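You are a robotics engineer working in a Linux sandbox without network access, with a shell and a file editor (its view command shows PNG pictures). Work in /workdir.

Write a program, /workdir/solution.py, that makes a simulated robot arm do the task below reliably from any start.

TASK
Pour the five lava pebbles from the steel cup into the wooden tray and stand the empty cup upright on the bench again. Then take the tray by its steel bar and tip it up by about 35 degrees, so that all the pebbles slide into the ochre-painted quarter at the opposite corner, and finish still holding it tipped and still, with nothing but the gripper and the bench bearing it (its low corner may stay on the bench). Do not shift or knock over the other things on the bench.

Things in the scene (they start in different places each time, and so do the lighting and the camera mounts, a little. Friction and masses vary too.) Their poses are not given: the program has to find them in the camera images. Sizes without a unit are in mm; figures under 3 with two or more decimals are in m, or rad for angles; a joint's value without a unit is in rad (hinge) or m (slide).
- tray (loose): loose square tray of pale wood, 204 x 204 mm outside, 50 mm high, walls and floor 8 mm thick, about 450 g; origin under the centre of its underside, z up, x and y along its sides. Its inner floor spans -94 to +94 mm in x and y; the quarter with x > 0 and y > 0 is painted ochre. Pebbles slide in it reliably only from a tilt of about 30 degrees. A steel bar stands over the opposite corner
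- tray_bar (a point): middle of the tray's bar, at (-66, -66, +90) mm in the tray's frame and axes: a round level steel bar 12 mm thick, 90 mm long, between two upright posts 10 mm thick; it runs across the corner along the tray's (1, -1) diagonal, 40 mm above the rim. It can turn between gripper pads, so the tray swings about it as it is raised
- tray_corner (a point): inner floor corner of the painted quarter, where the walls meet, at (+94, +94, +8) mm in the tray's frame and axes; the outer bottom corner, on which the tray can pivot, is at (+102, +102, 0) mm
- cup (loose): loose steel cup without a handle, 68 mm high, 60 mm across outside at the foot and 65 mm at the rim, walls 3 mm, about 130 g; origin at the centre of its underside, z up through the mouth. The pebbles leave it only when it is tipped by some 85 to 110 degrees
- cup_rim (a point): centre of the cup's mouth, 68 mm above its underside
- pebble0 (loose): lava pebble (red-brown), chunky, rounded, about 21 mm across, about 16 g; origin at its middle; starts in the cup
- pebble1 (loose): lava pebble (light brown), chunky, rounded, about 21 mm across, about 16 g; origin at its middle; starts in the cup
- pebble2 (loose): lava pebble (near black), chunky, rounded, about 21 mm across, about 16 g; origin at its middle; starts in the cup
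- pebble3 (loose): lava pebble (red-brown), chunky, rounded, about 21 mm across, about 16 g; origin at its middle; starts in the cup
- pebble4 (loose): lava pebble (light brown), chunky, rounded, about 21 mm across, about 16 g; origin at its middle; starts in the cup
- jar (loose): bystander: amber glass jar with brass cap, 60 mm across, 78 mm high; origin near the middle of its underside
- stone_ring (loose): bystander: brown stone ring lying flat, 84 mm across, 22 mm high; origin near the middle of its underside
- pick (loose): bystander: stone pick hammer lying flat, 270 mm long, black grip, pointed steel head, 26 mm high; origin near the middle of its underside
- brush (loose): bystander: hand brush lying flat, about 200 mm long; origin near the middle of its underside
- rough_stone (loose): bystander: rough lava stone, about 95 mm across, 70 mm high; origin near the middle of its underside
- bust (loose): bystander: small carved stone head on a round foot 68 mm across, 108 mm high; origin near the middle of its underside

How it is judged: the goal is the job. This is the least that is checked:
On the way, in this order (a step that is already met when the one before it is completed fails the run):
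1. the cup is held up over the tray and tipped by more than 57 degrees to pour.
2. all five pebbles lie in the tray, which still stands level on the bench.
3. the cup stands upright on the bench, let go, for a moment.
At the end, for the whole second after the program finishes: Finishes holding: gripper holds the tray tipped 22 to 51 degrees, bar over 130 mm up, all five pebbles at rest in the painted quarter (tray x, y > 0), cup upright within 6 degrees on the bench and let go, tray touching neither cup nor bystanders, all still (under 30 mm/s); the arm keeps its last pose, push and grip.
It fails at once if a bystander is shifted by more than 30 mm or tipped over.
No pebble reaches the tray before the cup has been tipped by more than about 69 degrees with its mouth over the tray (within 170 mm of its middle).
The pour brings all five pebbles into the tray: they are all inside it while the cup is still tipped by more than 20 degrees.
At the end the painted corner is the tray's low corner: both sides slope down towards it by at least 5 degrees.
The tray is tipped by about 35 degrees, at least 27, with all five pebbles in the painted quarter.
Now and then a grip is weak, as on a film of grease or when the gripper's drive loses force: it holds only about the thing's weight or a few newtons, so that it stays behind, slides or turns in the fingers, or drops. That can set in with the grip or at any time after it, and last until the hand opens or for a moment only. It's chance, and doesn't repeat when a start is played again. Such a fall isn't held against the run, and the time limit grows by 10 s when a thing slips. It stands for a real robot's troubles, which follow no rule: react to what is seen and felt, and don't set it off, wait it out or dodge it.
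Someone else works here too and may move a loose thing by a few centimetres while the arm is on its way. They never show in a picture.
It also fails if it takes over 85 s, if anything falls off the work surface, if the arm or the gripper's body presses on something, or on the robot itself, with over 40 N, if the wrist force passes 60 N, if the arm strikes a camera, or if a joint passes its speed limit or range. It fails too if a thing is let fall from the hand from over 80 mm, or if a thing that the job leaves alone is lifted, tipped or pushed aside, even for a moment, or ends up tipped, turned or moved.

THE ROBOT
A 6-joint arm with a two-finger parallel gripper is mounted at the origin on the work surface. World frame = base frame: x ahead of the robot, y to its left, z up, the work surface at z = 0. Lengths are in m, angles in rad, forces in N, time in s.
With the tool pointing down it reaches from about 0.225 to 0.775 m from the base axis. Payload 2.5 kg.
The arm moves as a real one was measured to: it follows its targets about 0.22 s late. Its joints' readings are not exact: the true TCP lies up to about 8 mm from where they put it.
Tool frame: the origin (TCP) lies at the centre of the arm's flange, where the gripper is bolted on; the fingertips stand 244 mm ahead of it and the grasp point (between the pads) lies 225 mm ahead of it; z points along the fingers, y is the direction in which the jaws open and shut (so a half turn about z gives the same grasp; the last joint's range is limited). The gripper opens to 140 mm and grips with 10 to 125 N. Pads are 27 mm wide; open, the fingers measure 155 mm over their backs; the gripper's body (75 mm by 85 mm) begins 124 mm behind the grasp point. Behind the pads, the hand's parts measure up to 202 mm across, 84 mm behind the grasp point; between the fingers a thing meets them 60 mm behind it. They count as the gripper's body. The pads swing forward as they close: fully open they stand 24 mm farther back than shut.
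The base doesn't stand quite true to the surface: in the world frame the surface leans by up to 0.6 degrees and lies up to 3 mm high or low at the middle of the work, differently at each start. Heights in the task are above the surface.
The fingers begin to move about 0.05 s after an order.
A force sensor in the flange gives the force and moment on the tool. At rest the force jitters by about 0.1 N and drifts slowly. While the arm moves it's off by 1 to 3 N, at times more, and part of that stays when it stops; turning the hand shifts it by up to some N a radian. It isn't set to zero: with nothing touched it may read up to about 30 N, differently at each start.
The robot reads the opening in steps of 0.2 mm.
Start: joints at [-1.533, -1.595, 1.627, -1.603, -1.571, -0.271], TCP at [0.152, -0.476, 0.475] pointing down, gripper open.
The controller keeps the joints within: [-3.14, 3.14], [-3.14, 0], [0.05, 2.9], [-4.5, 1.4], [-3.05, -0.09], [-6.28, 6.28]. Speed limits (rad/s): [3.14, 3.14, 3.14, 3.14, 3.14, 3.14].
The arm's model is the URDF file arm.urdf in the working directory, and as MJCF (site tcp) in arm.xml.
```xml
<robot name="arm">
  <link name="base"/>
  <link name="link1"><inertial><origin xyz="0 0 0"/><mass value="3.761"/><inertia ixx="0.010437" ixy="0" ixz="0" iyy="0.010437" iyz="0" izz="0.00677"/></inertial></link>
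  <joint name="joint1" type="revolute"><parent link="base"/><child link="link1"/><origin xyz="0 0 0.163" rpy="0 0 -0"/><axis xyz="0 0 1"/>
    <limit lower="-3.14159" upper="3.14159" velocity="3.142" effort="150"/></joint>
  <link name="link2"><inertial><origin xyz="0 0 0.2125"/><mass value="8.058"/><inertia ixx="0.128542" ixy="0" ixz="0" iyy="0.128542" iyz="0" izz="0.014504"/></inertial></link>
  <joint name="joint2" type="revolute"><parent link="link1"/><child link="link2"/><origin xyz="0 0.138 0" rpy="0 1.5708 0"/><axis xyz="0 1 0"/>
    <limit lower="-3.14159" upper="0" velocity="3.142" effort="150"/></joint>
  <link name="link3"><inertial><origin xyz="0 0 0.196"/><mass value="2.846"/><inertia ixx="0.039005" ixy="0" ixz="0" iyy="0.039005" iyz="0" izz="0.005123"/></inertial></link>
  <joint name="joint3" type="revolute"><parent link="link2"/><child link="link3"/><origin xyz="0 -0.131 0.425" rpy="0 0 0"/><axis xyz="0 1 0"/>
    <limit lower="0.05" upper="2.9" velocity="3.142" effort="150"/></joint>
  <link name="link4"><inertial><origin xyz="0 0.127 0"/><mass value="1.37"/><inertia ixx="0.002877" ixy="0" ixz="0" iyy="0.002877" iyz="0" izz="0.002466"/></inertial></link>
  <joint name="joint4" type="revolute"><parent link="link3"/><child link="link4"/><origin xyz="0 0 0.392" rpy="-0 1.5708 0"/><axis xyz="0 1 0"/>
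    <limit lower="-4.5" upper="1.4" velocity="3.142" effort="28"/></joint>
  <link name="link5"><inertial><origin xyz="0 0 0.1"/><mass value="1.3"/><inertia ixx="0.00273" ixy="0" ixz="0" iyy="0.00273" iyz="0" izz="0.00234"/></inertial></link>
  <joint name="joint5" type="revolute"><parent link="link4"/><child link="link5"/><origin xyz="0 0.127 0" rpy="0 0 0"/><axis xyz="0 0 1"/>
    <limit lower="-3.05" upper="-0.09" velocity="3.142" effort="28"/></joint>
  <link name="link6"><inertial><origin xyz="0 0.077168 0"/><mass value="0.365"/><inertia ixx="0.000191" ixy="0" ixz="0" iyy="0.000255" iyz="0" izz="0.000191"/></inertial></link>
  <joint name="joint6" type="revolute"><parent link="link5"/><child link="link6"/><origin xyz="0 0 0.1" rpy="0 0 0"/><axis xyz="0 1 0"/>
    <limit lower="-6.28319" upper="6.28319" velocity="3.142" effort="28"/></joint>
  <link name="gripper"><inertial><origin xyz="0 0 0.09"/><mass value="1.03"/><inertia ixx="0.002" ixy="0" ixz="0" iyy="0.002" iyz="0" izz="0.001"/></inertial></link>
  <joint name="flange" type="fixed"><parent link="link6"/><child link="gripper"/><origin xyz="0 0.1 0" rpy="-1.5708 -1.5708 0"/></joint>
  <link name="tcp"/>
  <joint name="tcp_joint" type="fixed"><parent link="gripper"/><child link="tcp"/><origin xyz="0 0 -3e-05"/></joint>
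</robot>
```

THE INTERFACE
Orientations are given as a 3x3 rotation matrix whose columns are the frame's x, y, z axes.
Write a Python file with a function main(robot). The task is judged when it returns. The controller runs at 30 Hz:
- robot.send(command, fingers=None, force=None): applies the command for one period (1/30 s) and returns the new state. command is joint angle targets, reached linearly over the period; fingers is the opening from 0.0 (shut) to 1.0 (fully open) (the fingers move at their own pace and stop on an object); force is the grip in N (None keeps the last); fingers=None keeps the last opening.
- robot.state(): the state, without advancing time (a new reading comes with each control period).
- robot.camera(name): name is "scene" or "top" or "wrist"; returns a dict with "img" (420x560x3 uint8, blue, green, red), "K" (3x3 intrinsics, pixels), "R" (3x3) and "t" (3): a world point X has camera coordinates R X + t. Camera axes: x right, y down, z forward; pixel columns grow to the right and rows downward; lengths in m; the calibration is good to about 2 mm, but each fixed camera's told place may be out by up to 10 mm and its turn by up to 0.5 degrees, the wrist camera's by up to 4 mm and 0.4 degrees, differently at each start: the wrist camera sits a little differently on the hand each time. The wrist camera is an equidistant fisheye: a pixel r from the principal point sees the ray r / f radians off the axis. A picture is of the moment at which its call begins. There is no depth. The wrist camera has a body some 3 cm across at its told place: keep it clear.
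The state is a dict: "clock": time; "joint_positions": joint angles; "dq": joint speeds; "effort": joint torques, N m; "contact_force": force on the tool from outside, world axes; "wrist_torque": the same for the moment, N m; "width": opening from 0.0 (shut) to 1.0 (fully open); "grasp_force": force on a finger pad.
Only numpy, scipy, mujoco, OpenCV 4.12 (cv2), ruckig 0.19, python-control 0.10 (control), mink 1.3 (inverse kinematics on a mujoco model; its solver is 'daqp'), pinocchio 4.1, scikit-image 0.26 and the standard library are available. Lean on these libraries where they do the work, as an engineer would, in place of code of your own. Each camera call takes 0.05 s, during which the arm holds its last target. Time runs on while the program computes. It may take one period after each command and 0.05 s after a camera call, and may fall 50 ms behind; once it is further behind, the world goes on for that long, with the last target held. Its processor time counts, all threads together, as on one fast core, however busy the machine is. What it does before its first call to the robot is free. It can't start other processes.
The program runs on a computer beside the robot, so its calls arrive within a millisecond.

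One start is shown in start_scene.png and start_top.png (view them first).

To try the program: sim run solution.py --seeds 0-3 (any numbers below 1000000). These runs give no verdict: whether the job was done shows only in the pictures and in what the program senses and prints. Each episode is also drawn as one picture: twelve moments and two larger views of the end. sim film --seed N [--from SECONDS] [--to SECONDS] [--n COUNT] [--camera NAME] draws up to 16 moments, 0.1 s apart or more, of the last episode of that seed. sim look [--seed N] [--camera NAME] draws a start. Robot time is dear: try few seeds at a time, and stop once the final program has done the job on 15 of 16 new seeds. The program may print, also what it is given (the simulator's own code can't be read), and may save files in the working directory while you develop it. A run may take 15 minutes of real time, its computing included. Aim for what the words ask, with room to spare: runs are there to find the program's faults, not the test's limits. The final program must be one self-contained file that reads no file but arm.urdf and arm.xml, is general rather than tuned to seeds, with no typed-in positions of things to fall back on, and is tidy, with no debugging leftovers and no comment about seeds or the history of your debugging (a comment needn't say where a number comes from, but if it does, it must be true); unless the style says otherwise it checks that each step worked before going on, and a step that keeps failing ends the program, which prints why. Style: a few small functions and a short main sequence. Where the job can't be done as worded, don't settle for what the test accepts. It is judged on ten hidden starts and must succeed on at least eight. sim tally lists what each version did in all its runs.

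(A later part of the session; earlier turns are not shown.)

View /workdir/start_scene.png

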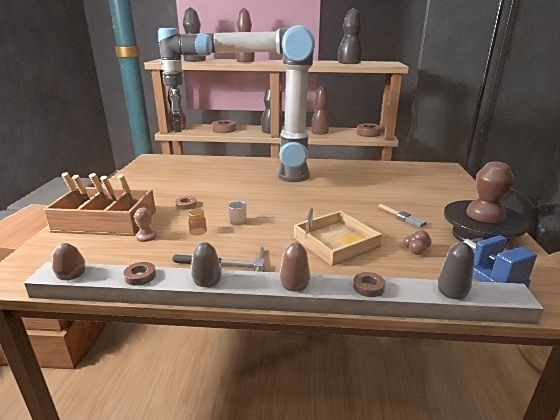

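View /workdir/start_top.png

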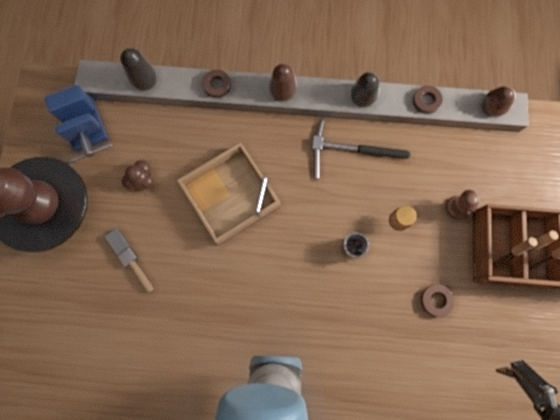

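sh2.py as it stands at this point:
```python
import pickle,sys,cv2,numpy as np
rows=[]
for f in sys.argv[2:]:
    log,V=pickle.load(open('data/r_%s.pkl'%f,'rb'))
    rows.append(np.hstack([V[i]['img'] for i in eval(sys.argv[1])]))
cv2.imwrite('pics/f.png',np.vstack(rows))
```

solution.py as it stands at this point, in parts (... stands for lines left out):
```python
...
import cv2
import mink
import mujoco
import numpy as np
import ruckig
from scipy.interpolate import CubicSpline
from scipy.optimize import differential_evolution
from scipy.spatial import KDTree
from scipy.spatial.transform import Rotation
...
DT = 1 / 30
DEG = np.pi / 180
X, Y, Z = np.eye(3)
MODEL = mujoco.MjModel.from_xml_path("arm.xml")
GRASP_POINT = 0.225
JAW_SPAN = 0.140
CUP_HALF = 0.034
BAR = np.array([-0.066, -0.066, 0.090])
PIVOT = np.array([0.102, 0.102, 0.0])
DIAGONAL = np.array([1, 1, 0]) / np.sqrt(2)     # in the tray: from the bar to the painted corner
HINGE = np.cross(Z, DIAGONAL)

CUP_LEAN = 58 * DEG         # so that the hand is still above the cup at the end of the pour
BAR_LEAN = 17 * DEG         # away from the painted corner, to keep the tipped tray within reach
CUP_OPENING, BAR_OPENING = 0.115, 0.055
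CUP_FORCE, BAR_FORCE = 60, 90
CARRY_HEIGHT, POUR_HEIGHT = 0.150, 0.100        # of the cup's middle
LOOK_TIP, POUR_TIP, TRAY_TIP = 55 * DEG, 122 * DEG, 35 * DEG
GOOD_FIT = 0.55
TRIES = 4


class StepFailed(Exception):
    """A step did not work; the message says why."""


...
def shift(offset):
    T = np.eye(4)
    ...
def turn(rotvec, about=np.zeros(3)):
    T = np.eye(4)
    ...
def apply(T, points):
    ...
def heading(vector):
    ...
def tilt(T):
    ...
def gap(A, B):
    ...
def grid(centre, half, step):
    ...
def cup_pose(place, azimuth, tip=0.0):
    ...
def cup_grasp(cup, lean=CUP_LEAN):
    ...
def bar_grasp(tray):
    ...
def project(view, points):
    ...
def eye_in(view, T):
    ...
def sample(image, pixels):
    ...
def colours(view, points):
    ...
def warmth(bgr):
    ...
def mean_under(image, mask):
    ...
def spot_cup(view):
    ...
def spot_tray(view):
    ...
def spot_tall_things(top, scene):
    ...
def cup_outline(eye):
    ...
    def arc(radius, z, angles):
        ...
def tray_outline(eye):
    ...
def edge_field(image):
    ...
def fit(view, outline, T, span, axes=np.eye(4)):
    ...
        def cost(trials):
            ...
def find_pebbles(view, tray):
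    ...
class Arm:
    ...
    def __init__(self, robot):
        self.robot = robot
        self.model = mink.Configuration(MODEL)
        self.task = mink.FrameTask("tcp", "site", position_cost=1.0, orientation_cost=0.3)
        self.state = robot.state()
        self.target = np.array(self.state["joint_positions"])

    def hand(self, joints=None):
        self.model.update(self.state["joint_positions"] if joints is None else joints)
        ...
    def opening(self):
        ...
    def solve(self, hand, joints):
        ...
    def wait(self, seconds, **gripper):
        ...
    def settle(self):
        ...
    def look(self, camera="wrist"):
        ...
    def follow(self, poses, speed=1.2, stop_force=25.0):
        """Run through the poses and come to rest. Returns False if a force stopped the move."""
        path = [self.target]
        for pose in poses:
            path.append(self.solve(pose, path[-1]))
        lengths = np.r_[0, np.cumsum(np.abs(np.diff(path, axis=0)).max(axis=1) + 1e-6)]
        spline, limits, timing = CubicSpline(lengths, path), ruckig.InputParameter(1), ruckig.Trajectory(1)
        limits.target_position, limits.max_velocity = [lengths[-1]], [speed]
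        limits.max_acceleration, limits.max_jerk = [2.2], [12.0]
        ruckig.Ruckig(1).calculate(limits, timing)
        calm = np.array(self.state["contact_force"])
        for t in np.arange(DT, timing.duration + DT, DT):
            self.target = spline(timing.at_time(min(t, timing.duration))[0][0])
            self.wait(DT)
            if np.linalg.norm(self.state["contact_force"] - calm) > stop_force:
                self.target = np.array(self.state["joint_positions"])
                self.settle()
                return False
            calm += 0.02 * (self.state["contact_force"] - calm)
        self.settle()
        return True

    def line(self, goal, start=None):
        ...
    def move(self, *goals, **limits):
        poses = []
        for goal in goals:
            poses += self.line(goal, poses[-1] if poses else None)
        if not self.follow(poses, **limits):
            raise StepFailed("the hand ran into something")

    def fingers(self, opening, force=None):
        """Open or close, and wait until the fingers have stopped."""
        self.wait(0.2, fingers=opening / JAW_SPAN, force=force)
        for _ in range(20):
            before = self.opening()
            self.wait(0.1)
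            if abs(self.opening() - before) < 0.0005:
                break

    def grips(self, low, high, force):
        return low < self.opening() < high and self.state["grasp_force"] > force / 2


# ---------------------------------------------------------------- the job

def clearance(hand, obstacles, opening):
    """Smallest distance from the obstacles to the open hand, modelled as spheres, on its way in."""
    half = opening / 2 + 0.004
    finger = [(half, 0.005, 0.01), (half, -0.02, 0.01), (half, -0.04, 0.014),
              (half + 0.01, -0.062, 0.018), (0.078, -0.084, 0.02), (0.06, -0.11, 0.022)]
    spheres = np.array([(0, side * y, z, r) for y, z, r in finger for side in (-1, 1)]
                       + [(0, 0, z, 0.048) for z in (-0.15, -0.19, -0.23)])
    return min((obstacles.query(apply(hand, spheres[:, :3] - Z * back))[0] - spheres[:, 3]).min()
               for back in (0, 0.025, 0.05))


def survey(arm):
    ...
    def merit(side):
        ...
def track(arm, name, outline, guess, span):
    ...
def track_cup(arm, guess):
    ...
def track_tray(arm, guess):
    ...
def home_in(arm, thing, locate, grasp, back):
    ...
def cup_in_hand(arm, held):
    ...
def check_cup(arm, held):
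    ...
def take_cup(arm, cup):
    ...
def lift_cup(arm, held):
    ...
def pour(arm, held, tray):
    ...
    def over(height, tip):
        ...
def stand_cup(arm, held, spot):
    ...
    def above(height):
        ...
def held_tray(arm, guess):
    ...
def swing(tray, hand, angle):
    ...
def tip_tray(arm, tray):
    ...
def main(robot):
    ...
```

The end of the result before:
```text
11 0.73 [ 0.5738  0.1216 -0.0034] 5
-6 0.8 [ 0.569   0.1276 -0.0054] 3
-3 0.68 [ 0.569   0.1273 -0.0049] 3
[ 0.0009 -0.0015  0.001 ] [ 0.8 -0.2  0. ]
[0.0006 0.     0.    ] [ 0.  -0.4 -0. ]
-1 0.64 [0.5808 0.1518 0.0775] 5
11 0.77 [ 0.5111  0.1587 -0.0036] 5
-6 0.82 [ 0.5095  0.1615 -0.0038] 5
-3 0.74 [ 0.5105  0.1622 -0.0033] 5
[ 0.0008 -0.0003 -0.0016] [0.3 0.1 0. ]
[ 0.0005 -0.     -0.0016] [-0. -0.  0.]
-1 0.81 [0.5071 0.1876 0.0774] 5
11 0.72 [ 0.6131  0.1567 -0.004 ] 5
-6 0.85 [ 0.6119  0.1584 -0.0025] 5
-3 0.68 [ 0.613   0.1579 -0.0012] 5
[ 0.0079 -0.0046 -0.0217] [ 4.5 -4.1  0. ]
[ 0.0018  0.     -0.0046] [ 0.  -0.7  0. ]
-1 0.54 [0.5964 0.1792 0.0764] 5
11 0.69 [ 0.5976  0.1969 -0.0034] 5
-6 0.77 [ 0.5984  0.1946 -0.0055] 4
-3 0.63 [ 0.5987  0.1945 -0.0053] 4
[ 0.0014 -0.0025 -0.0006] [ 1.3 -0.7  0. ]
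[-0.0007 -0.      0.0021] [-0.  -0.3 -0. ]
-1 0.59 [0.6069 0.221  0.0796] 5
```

```bash
cd /workdir; python3 - <<'E'
s=open('solution.py').read()
s=s[:s.index('# ---------------------------------------------------------------- the job')]
s=s.replace('''        self.target = np.array(self.state["joint_positions"])

    def hand''','''        self.target = np.array(self.state["joint_positions"])
        self.least_opening = -np.inf        # while gripping: fingers closer than this have lost the thing

    def hand''')
s=s.replace('''            calm += 0.02''','''            if self.opening() < self.least_opening:
                self.settle()
                raise StepFailed("the thing has dropped from the fingers")
            calm += 0.02''')
a=s.index('    def fingers(')
s=s[:a]+'''    def fingers(self, opening, force=None):
        """Open or close, and wait until the fingers have stopped."""
        self.least_opening = -np.inf
        self.wait(0.2, fingers=opening / JAW_SPAN, force=force)
        for _ in range(20):
            before = self.opening()
            self.wait(0.1)
            if abs(self.opening() - before) < 0.0005:
                break

    def grip(self, narrowest, widest, force):
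        self.fingers(0, force)
        if not narrowest < self.opening() < widest:
            raise StepFailed(f"the fingers closed to {self.opening() * 1000:.0f} mm, not on the thing")
        self.least_opening = narrowest

    def holding(self):
        return -np.inf < self.least_opening < self.opening()


'''
s=s.replace("GOOD_FIT = 0.55\n","")
s+='''# ---------------------------------------------------------------- looking

class Bench:
    """What is known of the scene: poses as last seen, and the cup's pose in the hand when held."""

    def __init__(self, arm):
        top, scene = arm.look("top"), arm.look("scene")
        self.tray, score = fit(top, tray_outline, spot_tray(top), [0.01, 0.01, 0, 0, 0, 0.08])
        if score < 0.45:
            raise StepFailed("the tray is not in sight")
        self.cup = shift(spot_cup(top))
        tall = spot_tall_things(top, scene)
        self.tall = tall[(np.linalg.norm((tall - self.cup[:3, 3])[:, :2], axis=1) > 0.06)
                         & (np.abs(apply(np.linalg.inv(self.tray), tall)).max(axis=1) > 0.13)]
        self.spot = self.held = None
        self.poured = False


def track(arm, name, outline, least_score, guess, span, axes=np.eye(4)):
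    pose, score = fit(arm.look(), outline, guess, span, axes)
    d = np.linalg.inv(guess @ axes) @ pose @ axes  #DBG
    print(f"{arm.state['clock']:.1f} {name} {score:.2f}", (d[:3, 3] * 1e3).round(1), (Rotation.from_matrix(d[:3, :3]).as_rotvec() / DEG).round(1), f"w{arm.opening()*1e3:.1f} f{arm.state['grasp_force']:.0f}")  #DBG
    if score < least_score:
        raise StepFailed(f"the {name} is not where it should be")
    return pose


def track_cup(arm, guess, span=(0.06, 0.06, 0.018, 0, 0, 0)):
    return track(arm, "cup", cup_outline, 0.65, guess, span)


def track_tray(arm, guess, span=(0.06, 0.06, 0.015, 0, 0, 0.3)):
    """The span is along the tray's diagonal, along its bar and up; turns are about the bar's middle."""
    return track(arm, "tray", tray_outline, 0.42, guess, span, shift(BAR) @ turn(Z * np.pi / 4))


def cup_in_hand(arm, held):
    hand = arm.hand()
    return np.linalg.inv(hand) @ track_cup(arm, hand @ held, (0.02, 0.003, 0.024, 0, 0.5, 0))


def check_cup(arm, held):
    if not arm.holding() or arm.state["grasp_force"] < CUP_FORCE / 2:
        raise StepFailed("the grip on the cup has given way")
    now = cup_in_hand(arm, held)
    if gap(now, held) > 0.007 or tilt(np.linalg.inv(held) @ now) > 10 * DEG:
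        raise StepFailed("the cup has slipped in the fingers")


def check_tray(arm, held):
    """Returns the pose of the tray, which must still be firmly held."""
    if not arm.holding() or arm.state["grasp_force"] < BAR_FORCE / 2:
        raise StepFailed("the grip on the bar has given way")
    expected = arm.hand() @ held
    tray = track_tray(arm, expected, (0.008, 0, 0.02, 0, 0.15, 0))
    if gap(tray @ shift(BAR), expected @ shift(BAR)) > 0.009 or tilt(tray) < tilt(expected) - 4 * DEG:
        raise StepFailed("the bar has slipped in the fingers")
    return tray


# ---------------------------------------------------------------- the cup

def clearance(hand, obstacles):
    """Smallest distance from the obstacles to the open hand, modelled as spheres, on its way in."""
    half = CUP_OPENING / 2 + 0.004
    finger = [(half, 0.005, 0.01), (half, -0.02, 0.01), (half, -0.04, 0.014),
              (half + 0.01, -0.062, 0.018), (0.078, -0.084, 0.02), (0.06, -0.11, 0.022)]
    spheres = np.array([(0, side * y, z, r) for y, z, r in finger for side in (-1, 1)]
                       + [(0, 0, z, 0.048) for z in (-0.15, -0.19, -0.23)])
    return min((obstacles.query(apply(hand, spheres[:, :3] - Z * back))[0] - spheres[:, 3]).min()
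               for back in (0, 0.025, 0.05))


def face_cup(bench):
    """The standing cup's pose, turned to the side that leaves the hand and the arm most room."""
    place = bench.cup[:3, 3]
    obstacles = KDTree(np.vstack([bench.tall] + [apply(bench.tray, line) for line in tray_outline(Z)]))

    def merit(side):
        hand = cup_grasp(cup_pose(place, heading(place) + side))
        cramped = max(0, 0.30 - np.hypot(*apply(hand, -0.39 * Z)[:2]))
        return min(clearance(hand, obstacles), 0.035) - 0.2 * cramped - 0.005 * abs(side - 70 * DEG)

    side = max(np.arange(10, 101, 5) * DEG, key=merit)
    print("side", place, side / DEG, merit(side))  #DBG
    return cup_pose(place, heading(place) + side)


def home_in(arm, thing, locate, grasp, back):
    """Bring the open hand round a thing, looking again at each stage in case it has been moved."""
    for _ in range(TRIES):
        arm.move(grasp(thing) @ shift(-Z * back))
        before, thing = thing, locate(arm, thing)
        if gap(grasp(before), grasp(thing)) > 0.012:
            continue
        arm.move(grasp(thing), speed=0.4, stop_force=10)
        before, thing = thing, locate(arm, thing)
        if gap(grasp(before), grasp(thing)) < 0.007:
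            return thing
        arm.move(grasp(before) @ shift(-Z * back), speed=0.5)
    raise StepFailed("the hand does not line up for the grasp")


def take_cup(arm, bench):
    arm.wait(DT, fingers=CUP_OPENING / JAW_SPAN)
    cup = face_cup(bench)
    arm.move(shift(Z * 0.09) @ cup_grasp(cup) @ shift(-Z * 0.05))
    bench.cup = track_cup(arm, cup)
    if gap(cup, bench.cup) > 0.022:
        bench.cup = face_cup(bench)
    bench.cup = home_in(arm, bench.cup, track_cup, cup_grasp, 0.07)
    arm.grip(0.05, 0.072, CUP_FORCE)
    bench.cup = track_cup(arm, bench.cup, (0.008, 0.008, 0.004, 0, 0, 0))
    hand = arm.hand()
    bench.spot, bench.held = bench.cup, np.linalg.inv(hand) @ bench.cup
    for rise, speed in ((0.02, 0.4), (CARRY_HEIGHT - CUP_HALF, 0.8)):
        arm.move(shift(Z * rise) @ hand, speed=speed)
        check_cup(arm, bench.held)


def pour(arm, bench):
    """Empty the cup over the middle of the tray, roughly towards the painted corner."""
    def over(height, tip):
        middle, diagonal = bench.tray[:3, 3], bench.tray[:3, :3] @ DIAGONAL
        azimuth = heading(middle) + np.clip(heading(diagonal) - heading(middle), 75 * DEG, 100 * DEG)
        cup = cup_pose(middle + Z * height, azimuth) @ shift(-X * 0.012) @ turn(Y * tip)
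        return cup @ np.linalg.inv(bench.held)

    arm.move(over(CARRY_HEIGHT, 0), over(CARRY_HEIGHT, LOOK_TIP))
    check_cup(arm, bench.held)
    for extra in (0, 1):
        bench.tray = track_tray(arm, bench.tray)
        arm.move(over(POUR_HEIGHT + 0.015, 72 * DEG), over(POUR_HEIGHT, 85 * DEG),
                 over(POUR_HEIGHT + 0.02 * extra, POUR_TIP + 8 * DEG * extra), speed=0.5)
        arm.wait(0.6)
        check_cup(arm, bench.held)
        bench.poured = True
        arm.move(over(POUR_HEIGHT, 85 * DEG), over(CARRY_HEIGHT, LOOK_TIP))
        check_cup(arm, bench.held)
        view = arm.look()
        lip_row = project(view, apply(arm.hand() @ bench.held, np.array([0.0325, 0, CUP_HALF])))[1]
        rows = project(view, apply(bench.tray, find_pebbles(view, bench.tray)))[:, 1]
        print("pebbles", np.sum(rows < lip_row - 5))  #DBG
        if np.sum(rows < lip_row - 5) >= 5:
            break
    arm.move(over(CARRY_HEIGHT, 0))


def stand_cup(arm, bench):
    """Lower the cup on to the spot it came from until it is felt to touch, let go and draw back."""
    def above(height):
        return shift(Z * height) @ bench.spot @ np.linalg.inv(bench.held)

    cup = arm.hand() @ bench.held
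    for height in (CARRY_HEIGHT - CUP_HALF, 0.02)[int(gap(cup, bench.spot) < 0.05):]:
        arm.move(above(height), speed=1.2 if height > 0.02 else 0.6)
        bench.held = cup_in_hand(arm, bench.held)
    arm.move(above(0.004), speed=0.3)
    r = arm.follow(arm.line(above(-0.006)), speed=0.02, stop_force=2.5)
    print("touch", r, (arm.hand() @ bench.held - bench.spot)[2, 3])  #DBG
    arm.fingers(CUP_OPENING)
    back = arm.hand() @ shift(-Z * 0.05)
    arm.move(back, shift(Z * 0.11) @ back, speed=0.8)
    bench.cup = track_cup(arm, bench.spot)


def empty_cup(arm, bench):
    take_cup(arm, bench)
    if not bench.poured:
        pour(arm, bench)
    stand_cup(arm, bench)


def recover_cup(arm, bench):
    arm.least_opening = -np.inf
    arm.wait(0.5); [arm.look(n) for n in ("wrist", "top", "scene")]
    p = arm.hand()[:3, 3]
    arm.move(shift([p[0], p[1], 0.2]) @ turn(Z * (heading(p) + np.pi / 2)) @ turn(X * np.pi))
    arm.fingers(0.14); arm.look()
    arm.move(shift([0.3, -0.35, 0.25]) @ turn(X * np.pi)); [arm.look(n) for n in ("top", "scene")]
    raise StepFailed("x")


# ---------------------------------------------------------------- the tray

def swing(arm, tray, angle, speed=0.4):
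    """Turn the held tray by angle about its painted corner."""
    hand, axis, corner = arm.hand(arm.target), tray[:3, :3] @ HINGE, apply(tray, PIVOT)
    if not arm.follow([turn(axis * a, corner) @ hand for a in np.linspace(0, angle, 8)[1:]], speed):
        raise StepFailed("the tray has caught on something")


def take_bar(arm, bench):
    arm.wait(DT, fingers=BAR_OPENING / JAW_SPAN)
    arm.move(shift(Z * 0.11) @ bar_grasp(bench.tray))
    bench.tray = track_tray(arm, bench.tray)
    bench.tray = home_in(arm, bench.tray, track_tray, bar_grasp, 0.045)
    arm.grip(0.003, 0.018, BAR_FORCE)
    bench.tray = track_tray(arm, bench.tray, (0.01, 0.01, 0.004, 0, 0, 0.06))
    bench.held = np.linalg.inv(arm.hand()) @ bench.tray


def tip_tray(arm, bench):
    """Tip the tray and hold it. Returns how many pebbles are seen in the painted quarter."""
    take_bar(arm, bench)
    swing(arm, bench.tray, TRAY_TIP)
    for nudges in range(3):
        if nudges:
            swing(arm, bench.tray, 7 * DEG, speed=1.0)
            swing(arm, bench.tray, -7 * DEG, speed=1.0)
        arm.wait(1.0)
        tray = check_tray(arm, bench.held)
        count = np.sum(find_pebbles(arm.look(), tray)[:, :2].min(axis=1) > 0.01)
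        print("tilt", tilt(tray) / DEG, count)  #DBG
        if count >= 5:
            break
    return count


def recover_tray(arm, bench):
    """Lower the tray if it is still in the fingers, let go and rise clear."""
    if arm.holding():
        arm.least_opening = -np.inf
        swing(arm, bench.tray, 2 * DEG - tilt(arm.hand() @ bench.held), speed=0.6)
    arm.fingers(BAR_OPENING)
    arm.move(shift(Z * 0.06) @ arm.hand())


def persist(step, recover, arm, bench):
    for attempt in range(TRIES):
        try:
            if attempt:
                recover(arm, bench)
            return step(arm, bench)
        except StepFailed as why:
            print(f"{arm.state['clock']:.1f} s, {step.__name__}: {why}")
            if str(why) == "x": raise  #DBG
    raise StepFailed(f"{step.__name__} failed {TRIES} times")


def main(robot):
    arm = Arm(robot)
    try:
        bench = Bench(arm)
        persist(empty_cup, recover_cup, arm, bench)
        count = persist(tip_tray, recover_tray, arm, bench)
        print(f"Holding the tray tipped; {count} of 5 pebbles seen in the painted quarter.")
    except StepFailed as why:
        print("Stopped:", why)
'''
open('solution.py','w').write(s)
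E
cat > inj.py <<'E'

# test harness: lets go for a moment when the cup (or tray) is in a chosen state
_main2=main
def main(robot):
    class Inj:
        def __init__(s): s.arm=Arm(robot); s.t=None; s.peak=0; s.done=False
        def state(s): return robot.state()
        def camera(s,n): return robot.camera(n)
        def send(s,c,fingers=None,force=None):
            st=robot.state(); H=s.arm.hand(st['joint_positions']); w=st['width']*140
            cup=st['grasp_force']>20 and w>50; bar=st['grasp_force']>20 and w<20
            tip=np.degrees(tilt(H@np.linalg.inv(cup_grasp(np.eye(4))))); x,y,z=H[:3,3]
            if cup: s.peak=max(s.peak,tip)
            peak=s.peak
            if s.t is None and eval(COND): s.t=st['clock']; s.w=w; print('INJECT',round(s.t,1),H[:3,3].round(3),round(tip))
            if s.t is not None and not s.done:
                fingers=(s.w+(8 if s.w>50 else 12))/140
                if st['clock']>s.t+DUR: s.done=True; fingers=0
            return robot.send(c,fingers=fingers,force=force)
    _main2(Inj())
E
cat > inj.sh <<'E'
# seed cond dur
(cat solution.py rec.py; echo "COND='$2'; DUR=${3:-0.5}"; cat inj.py) > dev_$1.py; sim run dev_$1.py --seeds $1 > out_$1.txt 2>&1
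E
sh inj.sh 6 'cup and y>-0.15' & sh inj.sh 7 'cup and tip>75' & sh inj.sh 8 'cup and tip>120' & sh inj.sh 9 'cup and peak>100 and tip<15' & wait; cat out_[6-9].txt
```

```text
seed 6: ran (37.08 s, 0.21 s of it while the program computed)
  peaks (forces smoothed over 0.04 s; joint_speed as a share of its limit): {'wrist_N': 7.28, 'joint_speed': 0.38}
  printed:
    side [ 0.49  -0.14   0.034] 70.0 0.035
    3.3 cup 1.11 [-3.4  4.4 -1.9] [ 0.  0. -0.] w115.0 f0
    4.6 cup 1.02 [ 1.1 -0.5  0.7] [ 0.  0. -0.] w115.0 f0
    5.9 cup 1.02 [-0.7 -0.8  0.1] [ 0.  0. -0.] w115.0 f0
    INJECT 6.3 [ 0.488 -0.136  0.031] 0
    6.6 cup 1.04 [-0.3 -0.6  0.1] [ 0.  0. -0.] w69.2 f0
    7.5 cup 1.07 [-0.   0.4 -0.6] [0.  0.4 0. ] w61.2 f61
    8.9 cup 1.17 [ 0.3  0.5 -0.8] [0.  0.3 0. ] w61.2 f61
    11.4 cup 0.94 [-0.   0.7 -0.3] [-0.   0.4  0. ] w61.2 f61
    11.4 tray 0.80 [-4.6  3.1  2.4] [ 0.  0. -1.] w61.2 f61
    15.2 cup 1.28 [0.4 0.9 0.3] [-0.  -1.2 -0. ] w61.2 f60
    17.4 cup 0.97 [ 0.7  1.  -0.2] [-0.  -0.8  0. ] w61.2 f60
    pebbles 5
    21.1 cup 1.26 [ 0.9  0.6 -1. ] [ 0. -1.  0.] w61.2 f60
    22.5 cup 1.15 [-0.1 -0.  -0. ] [-0.   0.1  0. ] w61.2 f60
    touch False 0.0003022523661255702
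    26.4 cup 1.14 [-0.4  0.2 -1.8] [ 0.  0. -0.] w115.0 f0
    29.5 tray 0.88 [ 1.5  4.  -1.7] [ 0.   0.  -0.3] w54.9 f0
    30.7 tray 0.81 [ 0.6 -0.2 -0.6] [ 0.   0.  -0.1] w54.9 f0
    31.9 tray 0.79 [-0.2  0.1  0.8] [ 0.   0.  -0.2] w54.9 f0
    32.3 tray 0.77 [-1.3 -0.7  0.3] [0.  0.  0.3] w7.0 f90
    35.7 tray 0.70 [ 0.1  0.  -0.6] [ 0.  -0.7  0. ] w7.0 f89
    tilt 34.30432615079855 5
    Holding the tray tipped; 5 of 5 pebbles seen in the painted quarter.
    data/r_18626884.pkl
seed 6 drawn, picture: /workdir/pics/film_19_6.png
1 run
seed 7: ran (21.95 s, 0.22 s of it while the program computed)
  peaks (forces smoothed over 0.04 s; joint_speed as a share of its limit): {'wrist_N': 3.99, 'joint_speed': 0.38}
  printed:
    side [ 0.604 -0.308  0.034] 10.0 0.02865197126587405
    3.1 cup 1.04 [ -3.1  -2.9 -13.1] [0. 0. 0.] w115.0 f0
    4.6 cup 1.09 [-0.3  0.7  4.1] [0. 0. 0.] w115.0 f0
    5.8 cup 1.05 [-0.3  0.1  1.4] [0. 0. 0.] w115.0 f0
    6.3 cup 1.08 [ 1.2  1.4 -0.4] [0. 0. 0.] w60.3 f60
    7.2 cup 1.17 [-0.8  0.1  0.5] [-0.   0.6 -0. ] w60.3 f60
    8.7 cup 1.27 [-0.8  0.1  0.5] [ 0.   0.6 -0. ] w60.3 f60
    12.4 cup 0.96 [-0.5  0.3  0.5] [-0.   0.8  0. ] w60.3 f60
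    12.4 tray 0.71 [-5.8  0.5  0.9] [ 0.   0.  -0.9] w60.3 f60
    INJECT 13.7 [0.58  0.188 0.107] 76
    14.9 s, empty_cup: the thing has dropped from the fingers
    20.6 s, empty_cup: x
    Stopped: x
    data/r_18578532.pkl
seed 7 drawn, picture: /workdir/pics/film_20_7.png
1 run
seed 8: ran (22.88 s, 0.22 s of it while the program computed)
  peaks (forces smoothed over 0.04 s; joint_speed as a share of its limit): {'wrist_N': 5.83, 'joint_speed': 0.38}; upsets: ['tray was moved 16 mm at 10.2 s']
  printed:
    side [ 0.48  -0.164  0.034] 55.0 0.033691003061004254
    3.1 cup 1.16 [ 1.6  9.1 -6.9] [ 0.  0. -0.] w115.0 f0
    4.5 cup 1.02 [ 1.  -0.9  0.7] [ 0.  0. -0.] w115.0 f0
    6.2 cup 1.01 [-0.5 -0.5 -0.7] [ 0.  0. -0.] w115.0 f0
    6.6 cup 1.10 [0.3 1.9 0.9] [ 0.  0. -0.] w61.0 f60
    7.6 cup 1.10 [-0.6  0.   0.3] [-0.   0.5 -0. ] w61.0 f60
    9.1 cup 1.19 [-0.3  0.   0. ] [-0.   0.3 -0. ] w61.0 f60
    11.8 cup 0.93 [0.  0.4 0.2] [0. 0. 0.] w61.0 f60
    11.8 tray 0.74 [ 8.3 -7.6 -2.5] [ 0.   0.  -0.7] w61.0 f60
    INJECT 14.7 [0.566 0.209 0.094] 120
    15.7 s, empty_cup: the grip on the cup has given way
    21.5 s, empty_cup: x
    Stopped: x
    data/r_18577797.pkl
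seed 8 drawn, picture: /workdir/pics/film_21_8.png
1 run
seed 9: ran (26.87 s, 0.15 s of it while the program computed)
  peaks (forces smoothed over 0.04 s; joint_speed as a share of its limit): {'wrist_N': 6.14, 'joint_speed': 0.39}; upsets: ['tray was moved 22 mm at 9.9 s']
  printed:
    side [ 0.478 -0.11   0.034] 59.99999999999999 0.03412733537400284
    3.1 cup 1.01 [-12.    3.8  -3.4] [0. 0. 0.] w115.0 f0
    4.4 cup 0.97 [ 0.9 -0.2  0.1] [0. 0. 0.] w115.0 f0
    6.0 cup 1.01 [-0.7 -0.8 -0.7] [0. 0. 0.] w115.0 f0
    6.4 cup 1.07 [ 0.3 -0.7  0.2] [0. 0. 0.] w61.5 f60
    7.4 cup 1.05 [ 0.4 -0.1 -0.4] [-0. -0. -0.] w61.5 f60
    8.8 cup 1.19 [ 0.3  0.1 -0.3] [-0.  0.  0.] w61.5 f60
    11.7 cup 1.05 [0.2 0.3 0.1] [ 0.  -0.2 -0. ] w61.5 f60
    11.7 tray 0.70 [-7.  37.2 -3.4] [ 0.   0.  -0.4] w61.5 f60
    15.5 cup 1.24 [0.4 0.4 1.4] [ 0.  -2.1  0. ] w61.2 f60
    17.7 cup 0.94 [1.2 0.3 0.1] [ 0.  -2.7 -0. ] w61.2 f60
    pebbles 5
    INJECT 18.9 [0.585 0.125 0.142] 14
    20.0 s, empty_cup: the thing has dropped from the fingers
    25.5 s, empty_cup: x
    Stopped: x
    data/r_18594406.pkl
seed 9 drawn, picture: /workdir/pics/film_22_9.png
1 run
```

```bash
cd /workdir; python3 sh2.py -6,-3,-2,-1 18578532 18577797 18594406
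```

View /workdir/pics/f.png

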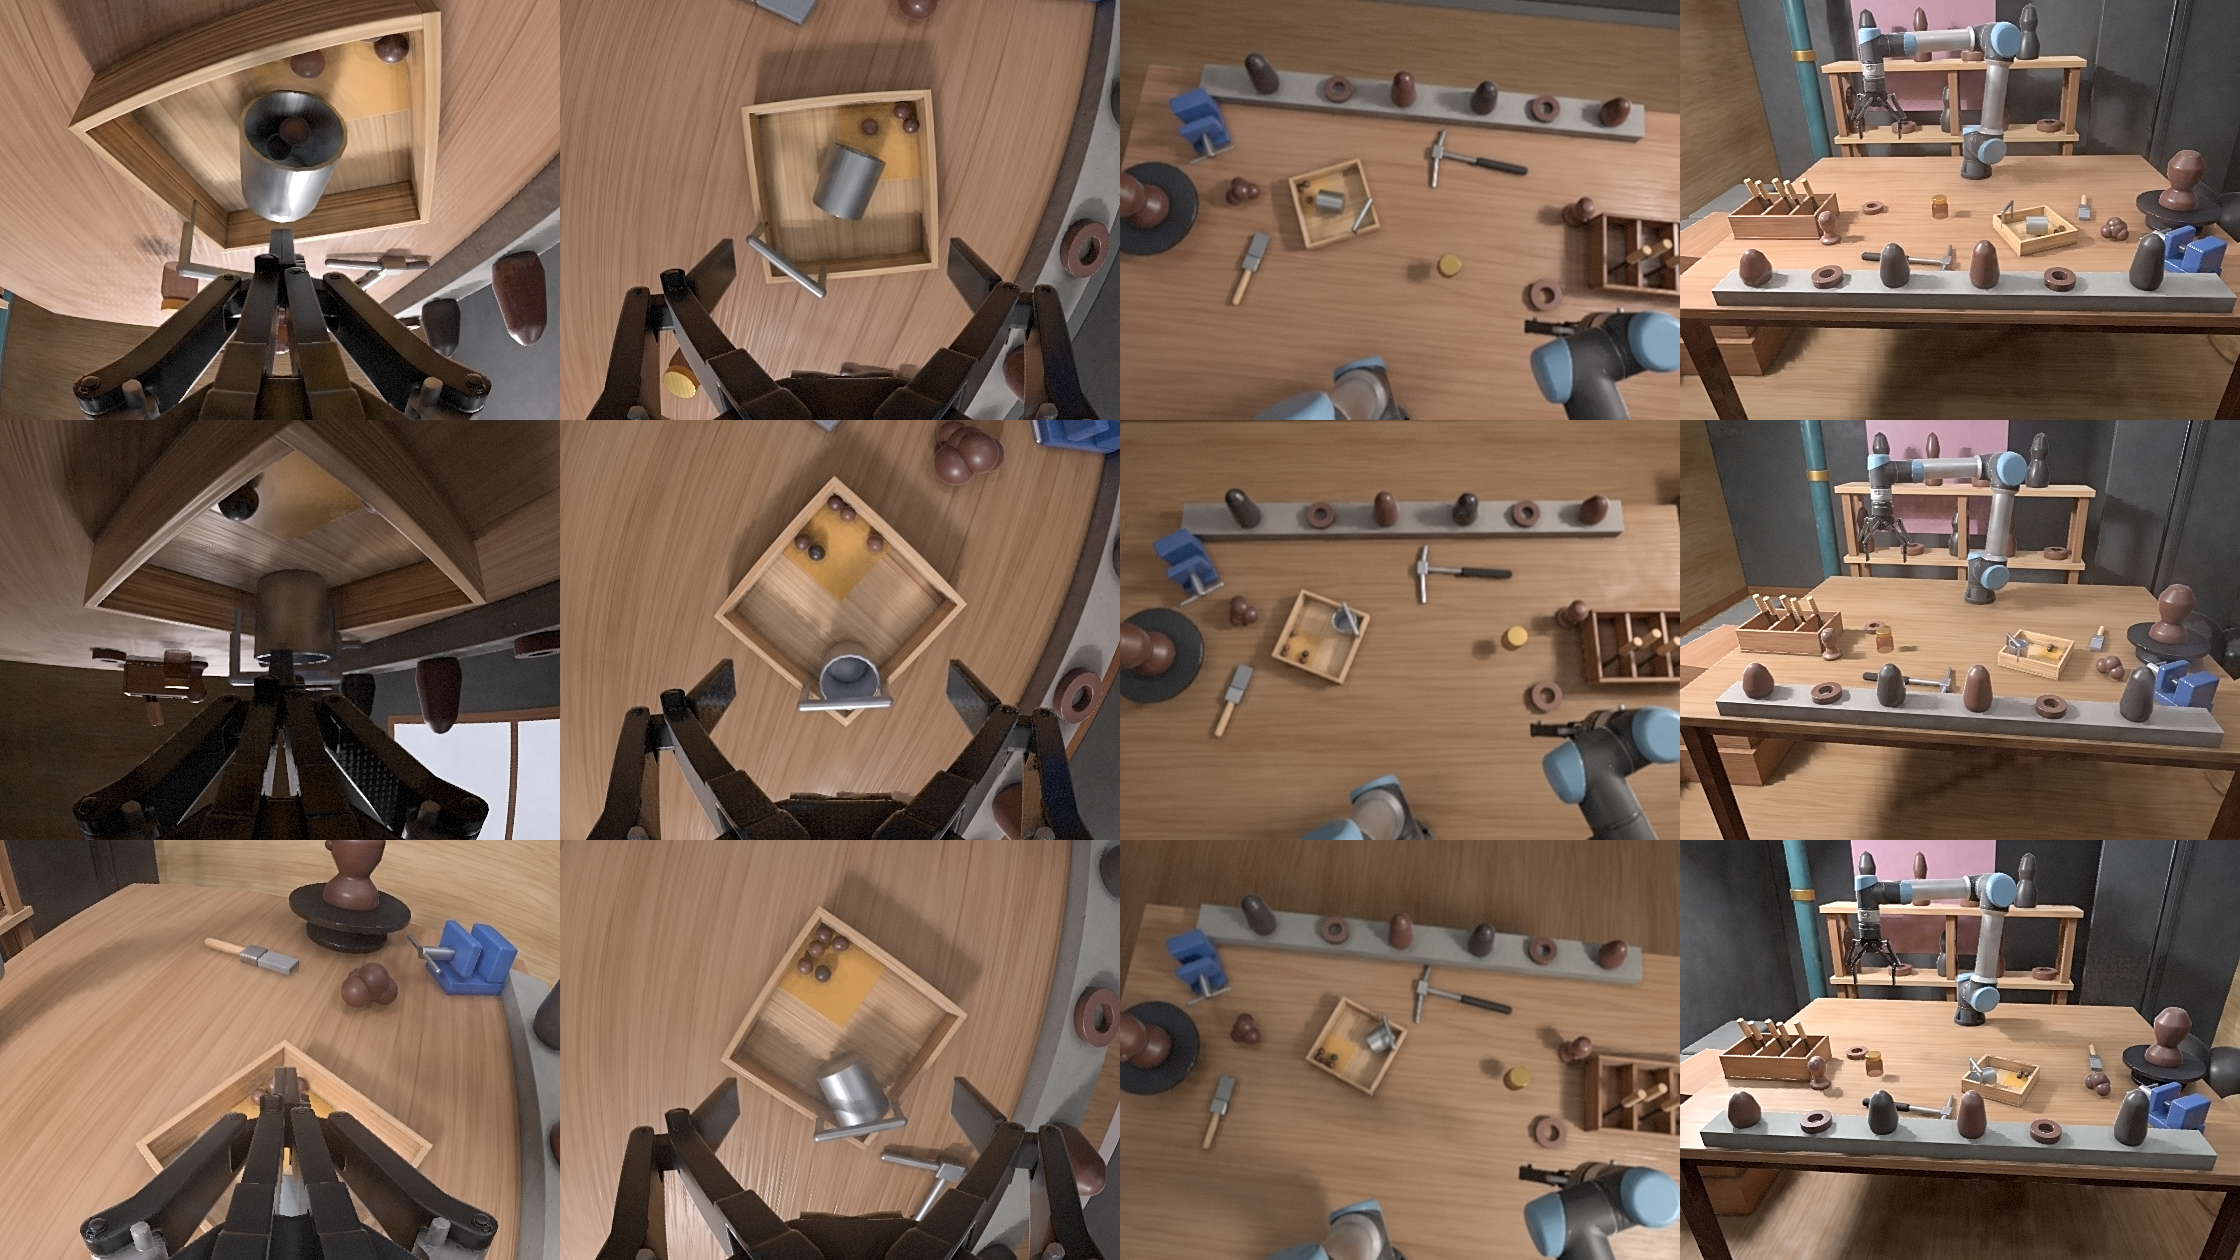

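```bash
cd /workdir; cat solution.py rec.py > dev.py; sim run dev.py --seeds 10-17 > o.txt; grep -v -E '^    [0-9.]+ (cup|tray) |drawn' o.txt | sed 's/(forces.*limit)//'
```

```text
seed 10: ran (37.11 s, 0.14 s of it while the program computed)
  peaks : {'wrist_N': 6.36, 'joint_speed': 0.38}
  printed:
    side [ 0.57  -0.268  0.034] 59.99999999999999 0.021388445046781505
    pebbles 5
    touch False 0.00010534946607796553
    tilt 35.239502369234884 5
    Holding the tray tipped; 5 of 5 pebbles seen in the painted quarter.
    data/r_18764445.pkl
seed 11: ran (38.96 s, 0.23 s of it while the program computed)
  peaks : {'wrist_N': 11.01, 'joint_speed': 0.38}
  printed:
    side [ 0.418 -0.114  0.034] 70.0 0.035
    pebbles 5
    touch False -0.0004470150797047448
    tilt 34.67365679872084 5
    Holding the tray tipped; 5 of 5 pebbles seen in the painted quarter.
    data/r_18751704.pkl
seed 12: ran (75.59 s, 0.21 s of it while the program computed)
  peaks : {'wrist_N': 4.65, 'joint_speed': 0.38}
  printed:
    side [ 0.608 -0.272  0.034] 40.0 0.02716352386036628
    pebbles 4
    pebbles 4
    touch False 0.0008875091576014335
    41.9 s, tip_tray: the hand does not line up for the grasp
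    50.4 s, tip_tray: the hand does not line up for the grasp
    56.5 s, tip_tray: the hand does not line up for the grasp
    tilt 35.50426125014641 4
    tilt 35.477800719077784 5
    Holding the tray tipped; 5 of 5 pebbles seen in the painted quarter.
    data/r_18830871.pkl
seed 13: ran (36.82 s, 0.25 s of it while the program computed)
  peaks : {'wrist_N': 12.86, 'joint_speed': 0.38}; upsets: ['tray was moved 32 mm at 9.3 s']
  printed:
    side [ 0.62  -0.264  0.034] 40.0 0.03238200612200851
    pebbles 5
    touch False 0.0012407517404052978
    tilt 35.06636384166239 5
    Holding the tray tipped; 5 of 5 pebbles seen in the painted quarter.
    data/r_18765657.pkl
seed 14: ran (36.42 s, 0.15 s of it while the program computed)
  peaks : {'wrist_N': 6.09, 'joint_speed': 0.38}
  printed:
    side [ 0.604 -0.264  0.034] 45.0 0.03281833843500709
    pebbles 5
    touch False -0.00034960923417979087
    tilt 34.6487272096854 5
    Holding the tray tipped; 5 of 5 pebbles seen in the painted quarter.
    data/r_18846594.pkl
seed 15: ran (43.38 s, 0.31 s of it while the program computed)
  peaks : {'wrist_N': 6.22, 'joint_speed': 0.38}
  printed:
    side [ 0.592 -0.274  0.034] 40.0 0.03238200612200851
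    pebbles 4
    pebbles 4
    touch False 0.0011830999343737207
    tilt 34.66898926096699 5
    Holding the tray tipped; 5 of 5 pebbles seen in the painted quarter.
    data/r_18867733.pkl
seed 16: ran (38.79 s, 0.33 s of it while the program computed)
  peaks : {'wrist_N': 9.13, 'joint_speed': 0.38}; upsets: ['tray was moved 20 mm at 9.7 s']
  printed:
    side [ 0.456 -0.156  0.034] 65.0 0.03456366768700142
    pebbles 5
    touch False 0.0009791774501529057
    tilt 34.074586478810176 5
    Holding the tray tipped; 5 of 5 pebbles seen in the painted quarter.
    data/r_18867881.pkl
seed 17: ran (37.62 s, 0.25 s of it while the program computed)
  peaks : {'wrist_N': 10.05, 'joint_speed': 0.38}
  printed:
    side [ 0.434 -0.132  0.034] 70.0 0.035
    pebbles 5
    touch False -0.00011334463566344682
    tilt 34.435308586411594 5
    Holding the tray tipped; 5 of 5 pebbles seen in the painted quarter.
    data/r_18895135.pkl
8 run
```

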